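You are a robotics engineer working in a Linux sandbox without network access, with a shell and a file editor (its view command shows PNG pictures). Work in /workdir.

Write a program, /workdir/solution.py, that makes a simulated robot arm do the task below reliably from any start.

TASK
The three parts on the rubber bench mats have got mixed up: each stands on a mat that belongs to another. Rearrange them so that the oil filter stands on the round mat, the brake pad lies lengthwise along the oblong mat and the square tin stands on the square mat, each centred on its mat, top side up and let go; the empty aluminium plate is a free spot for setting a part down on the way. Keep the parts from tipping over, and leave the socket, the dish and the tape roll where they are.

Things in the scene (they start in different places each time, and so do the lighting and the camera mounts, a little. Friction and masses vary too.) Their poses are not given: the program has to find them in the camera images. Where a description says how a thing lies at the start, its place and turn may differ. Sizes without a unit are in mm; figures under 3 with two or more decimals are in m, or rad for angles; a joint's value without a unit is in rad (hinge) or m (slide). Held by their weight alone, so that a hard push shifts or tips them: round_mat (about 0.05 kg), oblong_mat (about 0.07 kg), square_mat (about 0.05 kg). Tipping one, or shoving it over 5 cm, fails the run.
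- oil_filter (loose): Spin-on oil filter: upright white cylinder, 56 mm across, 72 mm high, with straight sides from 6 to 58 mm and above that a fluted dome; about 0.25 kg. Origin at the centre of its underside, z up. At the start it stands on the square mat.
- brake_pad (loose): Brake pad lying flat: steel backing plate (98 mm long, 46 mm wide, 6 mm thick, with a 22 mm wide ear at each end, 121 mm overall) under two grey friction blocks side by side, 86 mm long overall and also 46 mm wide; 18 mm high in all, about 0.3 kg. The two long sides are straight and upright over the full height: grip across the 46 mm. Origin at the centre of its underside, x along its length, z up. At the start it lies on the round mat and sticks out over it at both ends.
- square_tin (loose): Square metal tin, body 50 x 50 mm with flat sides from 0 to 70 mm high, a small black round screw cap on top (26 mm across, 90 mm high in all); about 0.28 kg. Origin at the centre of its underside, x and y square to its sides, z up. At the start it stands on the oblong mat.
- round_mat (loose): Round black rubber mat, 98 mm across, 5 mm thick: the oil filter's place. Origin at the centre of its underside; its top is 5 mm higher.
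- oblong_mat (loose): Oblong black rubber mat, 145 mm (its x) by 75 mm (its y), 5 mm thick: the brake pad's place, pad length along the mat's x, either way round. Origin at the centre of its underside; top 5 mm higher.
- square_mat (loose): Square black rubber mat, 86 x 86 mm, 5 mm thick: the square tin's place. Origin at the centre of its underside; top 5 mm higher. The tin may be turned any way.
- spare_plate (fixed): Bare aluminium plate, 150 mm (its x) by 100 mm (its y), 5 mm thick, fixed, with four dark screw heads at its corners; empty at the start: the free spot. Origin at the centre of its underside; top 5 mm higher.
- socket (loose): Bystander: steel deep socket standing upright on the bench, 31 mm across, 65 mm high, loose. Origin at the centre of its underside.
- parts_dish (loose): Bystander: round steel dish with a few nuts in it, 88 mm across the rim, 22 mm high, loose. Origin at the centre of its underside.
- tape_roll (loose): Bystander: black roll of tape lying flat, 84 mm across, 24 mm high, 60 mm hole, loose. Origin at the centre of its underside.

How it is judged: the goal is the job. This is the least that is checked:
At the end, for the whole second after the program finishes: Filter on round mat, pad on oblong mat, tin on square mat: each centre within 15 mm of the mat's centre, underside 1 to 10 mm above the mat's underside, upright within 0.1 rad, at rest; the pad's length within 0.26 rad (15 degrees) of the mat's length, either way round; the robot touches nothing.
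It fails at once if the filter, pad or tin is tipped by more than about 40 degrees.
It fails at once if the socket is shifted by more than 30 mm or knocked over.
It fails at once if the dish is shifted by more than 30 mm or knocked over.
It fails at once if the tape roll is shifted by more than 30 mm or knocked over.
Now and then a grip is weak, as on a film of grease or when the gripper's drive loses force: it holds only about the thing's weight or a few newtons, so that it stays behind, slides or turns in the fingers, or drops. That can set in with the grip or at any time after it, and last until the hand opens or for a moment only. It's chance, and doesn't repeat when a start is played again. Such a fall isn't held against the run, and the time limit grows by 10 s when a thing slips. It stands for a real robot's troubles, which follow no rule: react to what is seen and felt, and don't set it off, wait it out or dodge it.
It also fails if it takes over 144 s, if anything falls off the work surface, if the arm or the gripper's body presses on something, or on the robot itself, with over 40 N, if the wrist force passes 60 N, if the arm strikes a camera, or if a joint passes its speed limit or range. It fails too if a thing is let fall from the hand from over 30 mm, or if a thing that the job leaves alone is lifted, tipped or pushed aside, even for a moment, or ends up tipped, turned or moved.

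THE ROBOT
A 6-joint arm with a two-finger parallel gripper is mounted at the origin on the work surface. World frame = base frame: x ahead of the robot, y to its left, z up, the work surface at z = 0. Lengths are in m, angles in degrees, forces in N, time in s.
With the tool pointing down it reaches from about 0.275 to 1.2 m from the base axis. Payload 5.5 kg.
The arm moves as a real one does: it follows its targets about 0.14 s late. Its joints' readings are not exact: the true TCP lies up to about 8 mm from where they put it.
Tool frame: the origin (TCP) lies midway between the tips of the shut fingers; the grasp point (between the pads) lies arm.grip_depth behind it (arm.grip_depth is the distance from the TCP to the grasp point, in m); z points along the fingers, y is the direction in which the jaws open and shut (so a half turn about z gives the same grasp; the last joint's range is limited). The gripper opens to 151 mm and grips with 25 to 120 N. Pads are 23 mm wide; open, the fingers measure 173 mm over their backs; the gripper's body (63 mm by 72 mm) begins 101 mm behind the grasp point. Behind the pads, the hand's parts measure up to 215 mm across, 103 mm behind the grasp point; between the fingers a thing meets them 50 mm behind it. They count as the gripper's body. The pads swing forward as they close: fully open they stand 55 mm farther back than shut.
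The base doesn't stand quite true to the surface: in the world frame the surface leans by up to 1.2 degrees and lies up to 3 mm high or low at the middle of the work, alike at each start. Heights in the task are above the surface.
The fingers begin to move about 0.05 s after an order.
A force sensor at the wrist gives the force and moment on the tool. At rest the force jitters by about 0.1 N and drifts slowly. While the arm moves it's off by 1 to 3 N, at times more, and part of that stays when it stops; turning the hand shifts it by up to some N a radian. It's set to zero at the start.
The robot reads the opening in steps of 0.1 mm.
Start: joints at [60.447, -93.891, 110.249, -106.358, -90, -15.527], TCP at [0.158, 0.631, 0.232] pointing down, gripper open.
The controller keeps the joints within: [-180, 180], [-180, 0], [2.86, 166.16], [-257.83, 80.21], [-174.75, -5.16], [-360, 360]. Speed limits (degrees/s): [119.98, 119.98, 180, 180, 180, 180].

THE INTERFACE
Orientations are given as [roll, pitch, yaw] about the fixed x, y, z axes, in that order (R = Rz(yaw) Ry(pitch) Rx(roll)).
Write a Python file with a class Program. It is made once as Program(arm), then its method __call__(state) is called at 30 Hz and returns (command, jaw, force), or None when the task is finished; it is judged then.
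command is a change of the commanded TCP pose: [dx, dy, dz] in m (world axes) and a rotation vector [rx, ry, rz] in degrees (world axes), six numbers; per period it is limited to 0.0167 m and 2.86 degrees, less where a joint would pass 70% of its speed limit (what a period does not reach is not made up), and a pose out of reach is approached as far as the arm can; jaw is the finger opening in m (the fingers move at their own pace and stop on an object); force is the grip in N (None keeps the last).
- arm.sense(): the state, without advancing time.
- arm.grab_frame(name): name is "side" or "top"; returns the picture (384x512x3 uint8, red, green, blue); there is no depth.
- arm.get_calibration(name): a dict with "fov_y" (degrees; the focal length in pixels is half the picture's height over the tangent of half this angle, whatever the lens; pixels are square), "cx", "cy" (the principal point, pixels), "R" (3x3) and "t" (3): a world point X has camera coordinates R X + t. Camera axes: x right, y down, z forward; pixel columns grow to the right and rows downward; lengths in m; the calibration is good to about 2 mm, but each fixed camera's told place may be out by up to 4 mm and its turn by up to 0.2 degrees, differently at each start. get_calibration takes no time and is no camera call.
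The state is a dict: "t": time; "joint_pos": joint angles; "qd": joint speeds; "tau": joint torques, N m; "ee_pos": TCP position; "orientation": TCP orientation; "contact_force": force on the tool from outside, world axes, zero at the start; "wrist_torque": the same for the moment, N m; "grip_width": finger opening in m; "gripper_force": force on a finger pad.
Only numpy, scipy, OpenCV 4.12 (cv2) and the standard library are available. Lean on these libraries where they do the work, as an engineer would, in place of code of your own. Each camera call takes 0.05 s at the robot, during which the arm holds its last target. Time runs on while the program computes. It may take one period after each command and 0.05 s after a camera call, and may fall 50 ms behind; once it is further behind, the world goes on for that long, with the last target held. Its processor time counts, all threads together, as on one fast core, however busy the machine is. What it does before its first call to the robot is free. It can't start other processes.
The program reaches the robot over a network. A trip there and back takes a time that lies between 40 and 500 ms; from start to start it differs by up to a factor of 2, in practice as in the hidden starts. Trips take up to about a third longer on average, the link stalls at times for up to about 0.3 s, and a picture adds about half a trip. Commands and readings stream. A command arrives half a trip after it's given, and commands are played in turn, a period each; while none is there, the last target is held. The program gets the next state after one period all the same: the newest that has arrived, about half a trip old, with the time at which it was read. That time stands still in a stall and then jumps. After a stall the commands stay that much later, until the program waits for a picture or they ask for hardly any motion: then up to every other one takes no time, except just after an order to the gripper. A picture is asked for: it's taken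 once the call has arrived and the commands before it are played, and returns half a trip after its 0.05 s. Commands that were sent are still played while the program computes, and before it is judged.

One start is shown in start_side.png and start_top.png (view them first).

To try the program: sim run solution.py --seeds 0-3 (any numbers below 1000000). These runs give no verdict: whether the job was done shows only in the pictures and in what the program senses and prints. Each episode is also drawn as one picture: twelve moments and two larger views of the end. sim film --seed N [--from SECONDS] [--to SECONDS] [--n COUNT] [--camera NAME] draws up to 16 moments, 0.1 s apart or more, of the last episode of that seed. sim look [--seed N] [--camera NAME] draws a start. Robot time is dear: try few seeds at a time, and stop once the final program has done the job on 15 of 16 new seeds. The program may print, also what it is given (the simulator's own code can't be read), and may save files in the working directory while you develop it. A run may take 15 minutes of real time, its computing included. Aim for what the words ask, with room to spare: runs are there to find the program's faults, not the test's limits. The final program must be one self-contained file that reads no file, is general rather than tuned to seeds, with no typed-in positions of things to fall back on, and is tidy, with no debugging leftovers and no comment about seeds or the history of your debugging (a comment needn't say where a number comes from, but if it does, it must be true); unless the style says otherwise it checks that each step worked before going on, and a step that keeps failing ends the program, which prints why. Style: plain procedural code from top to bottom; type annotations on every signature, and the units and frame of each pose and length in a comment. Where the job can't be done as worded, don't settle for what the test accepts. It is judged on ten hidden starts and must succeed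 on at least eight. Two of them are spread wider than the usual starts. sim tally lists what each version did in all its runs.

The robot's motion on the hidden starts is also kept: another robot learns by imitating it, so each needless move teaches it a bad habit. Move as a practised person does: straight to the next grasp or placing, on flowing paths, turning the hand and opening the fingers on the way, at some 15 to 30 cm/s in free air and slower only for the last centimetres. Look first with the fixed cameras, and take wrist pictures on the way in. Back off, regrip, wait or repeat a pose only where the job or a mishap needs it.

View /workdir/start_side.png

View /workdir/start_top.png

```bash
cd /workdir; ls -la; sim --help; sim run --help; sim look --help; sim film --help; nproc; python3 -V
```

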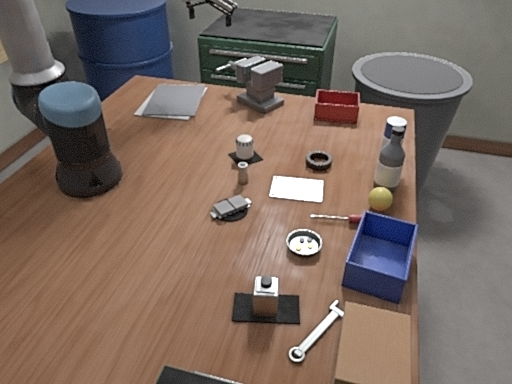

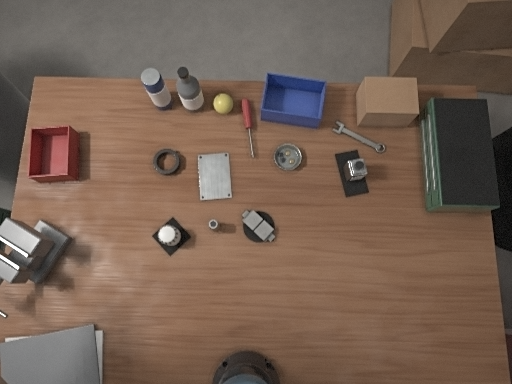

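```text
total 540
drwxr-xr-x  3 agent agent   4096 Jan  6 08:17 .
drwxr-xr-x 23 root  root    4096 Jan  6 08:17 ..
drwxr-xr-x  2 agent agent   4096 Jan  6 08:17 pics
-rw-r--r--  1 agent agent 289108 Jan  1  1970 start_side.png
-rw-r--r--  1 agent agent 248667 Jan  1  1970 start_top.png
usage: sim [-h] {run,look,film,tally} ...

positional arguments:
  {run,look,film,tally}

options:
  -h, --help            show this help message and exit
usage: sim run [-h] [--seeds SEEDS] [--film] program

positional arguments:
  program

options:
  -h, --help     show this help message and exit
  --seeds SEEDS
  --film
usage: sim look [-h] [--seed SEED] [--camera CAMERA]

options:
  -h, --help       show this help message and exit
  --seed SEED
  --camera CAMERA
usage: sim film [-h] [--seed SEED] [--from START] [--to STOP] [--n N]
                [--camera CAMERA]

options:
  -h, --help       show this help message and exit
  --seed SEED
  --from START
  --to STOP
  --n N
  --camera CAMERA
4
Python 3.13.15
```

```bash
cd /workdir; for s in 0 1 2 3; do sim look --seed $s; done; ls pics; sim tally
```

```text
picture: /workdir/pics/look_1.png
picture: /workdir/pics/look_2.png
picture: /workdir/pics/look_3.png
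picture: /workdir/pics/look_4.png
look_1.png
look_2.png
look_3.png
look_4.png
no runs yet
```

View /workdir/pics/look_1.png

View /workdir/pics/look_2.png

```bash
cd /workdir; python3 -c "
import cv2
print(cv2.imread('pics/look_1.png').shape)
import scipy,numpy;print(scipy.__version__,numpy.__version__)"; pip list 2>/dev/null
```

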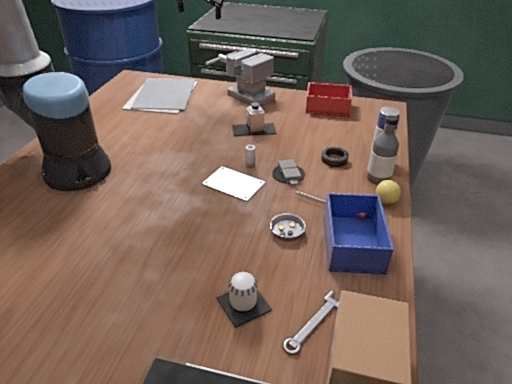

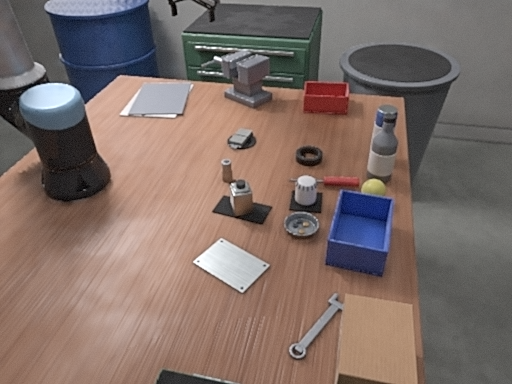

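```text
(384, 512, 3)
1.16.1 2.3.5
```

```bash
cd /workdir; mkdir -p data dev; cat > dev/capture.py <<'E'
import pickle, glob, numpy as np
class Program:
    def __init__(s, arm):
        s.arm=arm
    def __call__(s, st):
        a=s.arm
        d={'state':st,'gd':a.grip_depth}
        for n in ('top','side'):
            d[n]=a.grab_frame(n); d[n+'_cal']=a.get_calibration(n)
            print(n,a.sense()['t'])
        d['top2']=a.grab_frame('top')
        import hashlib,time
        k=time.time_ns()
        pickle.dump(d,open(f'/workdir/data/cap_{k}.pkl','wb'))
        print(k,st,d['gd'],d['top_cal'],d['side_cal'], [x for x in dir(a) if x[0]!='_'])
        return None
E
time sim run dev/capture.py --seeds 0-1; ls data pics
```

```text
seed 0: ran (1.77 s)
  peaks (forces smoothed over 0.04 s; joint_speed as a share of its limit): {'wrist_N': 0.03, 'joint_speed': 0.0}
  printed:
    top 0.1167
    side 0.25
    1799223543778286519 {'t': 0.0, 'joint_pos': array([  60.44683338,  -93.89069304,  110.2489328 , -106.35807706,
            -90.00027412,  -15.52771045]), 'qd': array([ 0.04465412, -0.0300949 , -0.06875699, -0.04093074, -0.06341459,
            0.02064069]), 'tau': array([ 6.70080388e-01, -4.08772964e+01, -4.71420366e+01, -4.57004789e+00,
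            1.46379480e-02,  1.65920806e-02]), 'ee_pos': array([0.15754521, 0.63063032, 0.2320072 ]), 'orientation': array([1.79999779e+02, 2.30140601e-04, 7.59745438e+01]), 'contact_force': array([0., 0., 0.]), 'wrist_torque': array([-3.07194935e-05, -4.32233088e-04,  2.61462290e-04]), 'gripper_force': 0.0, 'grip_width': 0.15075} 0.018 {'fov_y': 54.070350270881455, 'cx': 256.41241987710345, 'cy': 193.16988675099, 'R': array([[-0.02270336, -0.99974136, -0.00132957],
           [-0.97107078,  0.02236845, -0.23774186],
           [ 0.23771011, -0.00410643, -0.97132746]]), 't': array([-0.00267672,  0.53767336,  1.05129685])} {'fov_y': 48.01534281513876, 'cx': 256.9421973855693, 'cy': 193.9563337311124, 'R': array([[ 0.96922406,  0.24529322,  0.02087968],
           [ 0.16662149, -0.59119782, -0.78912763],
           [-0.18122364,  0.76832049, -0.61387427]]), 't': array([-0.52733501, -0.06660682,  1.27021136])} ['MotionError', 'get_calibration', 'grab_frame', 'grip_depth', 'sense']
seed 1: ran (1.71 s)
  peaks (forces smoothed over 0.04 s; joint_speed as a share of its limit): {'wrist_N': 0.03, 'joint_speed': 0.0}
  printed:
    top 0.1083
    side 0.2417
    1799223543826596274 {'t': 0.0, 'joint_pos': array([  60.44708835,  -93.89045937,  110.24857722, -106.35833086,
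            -90.00020209,  -15.52703603]), 'qd': array([-0.01021895,  0.00858679, -0.05705351, -0.01120809,  0.08928003,
            0.0898779 ]), 'tau': array([ 6.79181346e-01, -4.09323299e+01, -4.71212650e+01, -4.56381529e+00,
            6.10143994e-02,  3.88869362e-02]), 'ee_pos': array([0.15754466, 0.63063602, 0.23200932]), 'orientation': array([ 1.79999748e+02, -1.51142489e-04,  7.59741244e+01]), 'contact_force': array([0., 0., 0.]), 'wrist_torque': array([0.00500983, 0.00333969, 0.00188776]), 'gripper_force': 0.0, 'grip_width': 0.15075} 0.018 {'fov_y': 54.070350270881455, 'cx': 256.41241987710345, 'cy': 193.16988675099, 'R': array([[-0.03850068, -0.9992264 , -0.00801867],
           [-0.96875211,  0.03929177, -0.24489899],
           [ 0.2450246 , -0.00166067, -0.96951544]]), 't': array([0.01873929, 0.53571907, 1.07278183])} {'fov_y': 48.01534281513876, 'cx': 256.9421973855693, 'cy': 193.9563337311124, 'R': array([[ 0.97445798,  0.22435681, -0.00978063],
           [ 0.13235921, -0.60897468, -0.78206834],
           [-0.18141851,  0.76079818, -0.62311592]]), 't': array([-0.52966729, -0.04176869,  1.26814344])} ['MotionError', 'get_calibration', 'grab_frame', 'grip_depth', 'sense']
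2 run
data:
cap_1799223543778286519.pkl
cap_1799223543826596274.pkl

pics:
look_1.png
look_2.png
look_3.png
look_4.png

real	0m2.567s
user	0m0.033s
sys	0m0.000s
```

```bash
cd /workdir; sed -i '/print(k,st/d; /print(n,a/d' dev/capture.py; sim run dev/capture.py --seeds 2-23 | grep seed | tr '\n' ' '; cd data; i=0; for f in $(ls cap_*|sort); do mv $f s$i.pkl; i=$((i+1)); done; cd ..; cat > dev/mosaic.py <<'E'
import pickle,cv2,numpy as np
D=[pickle.load(open(f'data/s{i}.pkl','rb')) for i in range(24)]
for n in('top','side'):
  for k in range(2):
    ims=[D[i][n][:,:,::-1] for i in range(k*12,k*12+12)]
    cv2.imwrite(f'pics/m_{n}{k}.png',np.vstack([np.hstack(ims[j*3:j*3+3]) for j in range(4)]))
for d in D:
  print([np.round(-d[n+'_cal']['R'].T@d[n+'_cal']['t'],3) for n in('top','side')],d['top_cal']['fov_y'],d['top_cal']['cx'])
E
python3 dev/mosaic.py
```

```text
seed 2: ran (1.81 s) seed 3: ran (1.67 s) seed 4: ran (1.64 s) seed 5: ran (1.91 s) seed 6: ran (1.72 s) seed 7: ran (1.68 s) seed 8: ran (1.69 s) seed 9: ran (1.77 s) seed 10: ran (1.72 s) seed 11: ran (1.77 s) seed 12: ran (1.72 s) seed 13: ran (1.75 s) seed 14: ran (1.76 s) seed 15: ran (1.72 s) seed 16: ran (1.66 s) seed 17: ran (1.71 s) seed 18: ran (1.77 s) seed 19: ran (1.87 s) seed 20: ran (1.67 s) seed 21: ran (1.65 s) seed 22: ran (1.67 s) seed 23: ran (1.77 s) [array([ 0.272, -0.01 ,  1.149]), array([ 0.752, -0.886,  0.738])] 54.070350270881455 256.41241987710345
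[array([ 2.570e-01, -1.000e-03,  1.171e+00]), array([ 0.752, -0.871,  0.752])] 54.070350270881455 256.41241987710345
[array([0.28 , 0.   , 1.176]), array([ 0.732, -0.864,  0.738])] 54.070350270881455 256.41241987710345
[array([0.266, 0.017, 1.175]), array([ 0.747, -0.869,  0.774])] 54.070350270881455 256.41241987710345
[array([ 0.257, -0.013,  1.176]), array([ 0.767, -0.898,  0.767])] 54.070350270881455 256.41241987710345
[array([0.266, 0.012, 1.163]), array([ 0.736, -0.875,  0.756])] 54.070350270881455 256.41241987710345
[array([ 0.254, -0.009,  1.155]), array([ 0.734, -0.891,  0.757])] 54.070350270881455 256.41241987710345
[array([ 0.294, -0.015,  1.164]), array([ 0.753, -0.887,  0.75 ])] 54.070350270881455 256.41241987710345
[array([0.288, 0.01 , 1.166]), array([ 0.767, -0.883,  0.776])] 54.070350270881455 256.41241987710345
[array([ 0.265, -0.002,  1.175]), array([ 0.766, -0.87 ,  0.762])] 54.070350270881455 256.41241987710345
[array([ 0.292, -0.008,  1.182]), array([ 0.769, -0.869,  0.776])] 54.070350270881455 256.41241987710345
[array([ 0.264, -0.008,  1.181]), array([ 0.758, -0.888,  0.779])] 54.070350270881455 256.41241987710345
[array([0.277, 0.006, 1.165]), array([ 0.736, -0.868,  0.769])] 54.070350270881455 256.41241987710345
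[array([ 0.29 , -0.003,  1.177]), array([ 0.739, -0.879,  0.767])] 54.070350270881455 256.41241987710345
[array([0.262, 0.004, 1.175]), array([ 0.747, -0.875,  0.768])] 54.070350270881455 256.41241987710345
[array([ 0.287, -0.002,  1.168]), array([ 0.744, -0.889,  0.756])] 54.070350270881455 256.41241987710345
[array([ 0.268, -0.023,  1.173]), array([ 0.77 , -0.896,  0.743])] 54.070350270881455 256.41241987710345
[array([0.295, 0.011, 1.162]), array([ 0.749, -0.894,  0.74 ])] 54.070350270881455 256.41241987710345
[array([ 0.276, -0.017,  1.176]), array([ 0.741, -0.877,  0.771])] 54.070350270881455 256.41241987710345
[array([ 0.288, -0.009,  1.171]), array([ 0.749, -0.887,  0.762])] 54.070350270881455 256.41241987710345
[array([0.288, 0.017, 1.176]), array([ 0.741, -0.896,  0.748])] 54.070350270881455 256.41241987710345
[array([0.288, 0.016, 1.159]), array([ 0.745, -0.872,  0.756])] 54.070350270881455 256.41241987710345
[array([ 0.262, -0.011,  1.147]), array([ 0.749, -0.884,  0.758])] 54.070350270881455 256.41241987710345
[array([0.279, 0.005, 1.184]), array([ 0.737, -0.889,  0.767])] 54.070350270881455 256.41241987710345
```

View /workdir/pics/m_top0.png

View /workdir/pics/m_top1.png

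View /workdir/pics/m_side0.png

View /workdir/pics/m_side1.png

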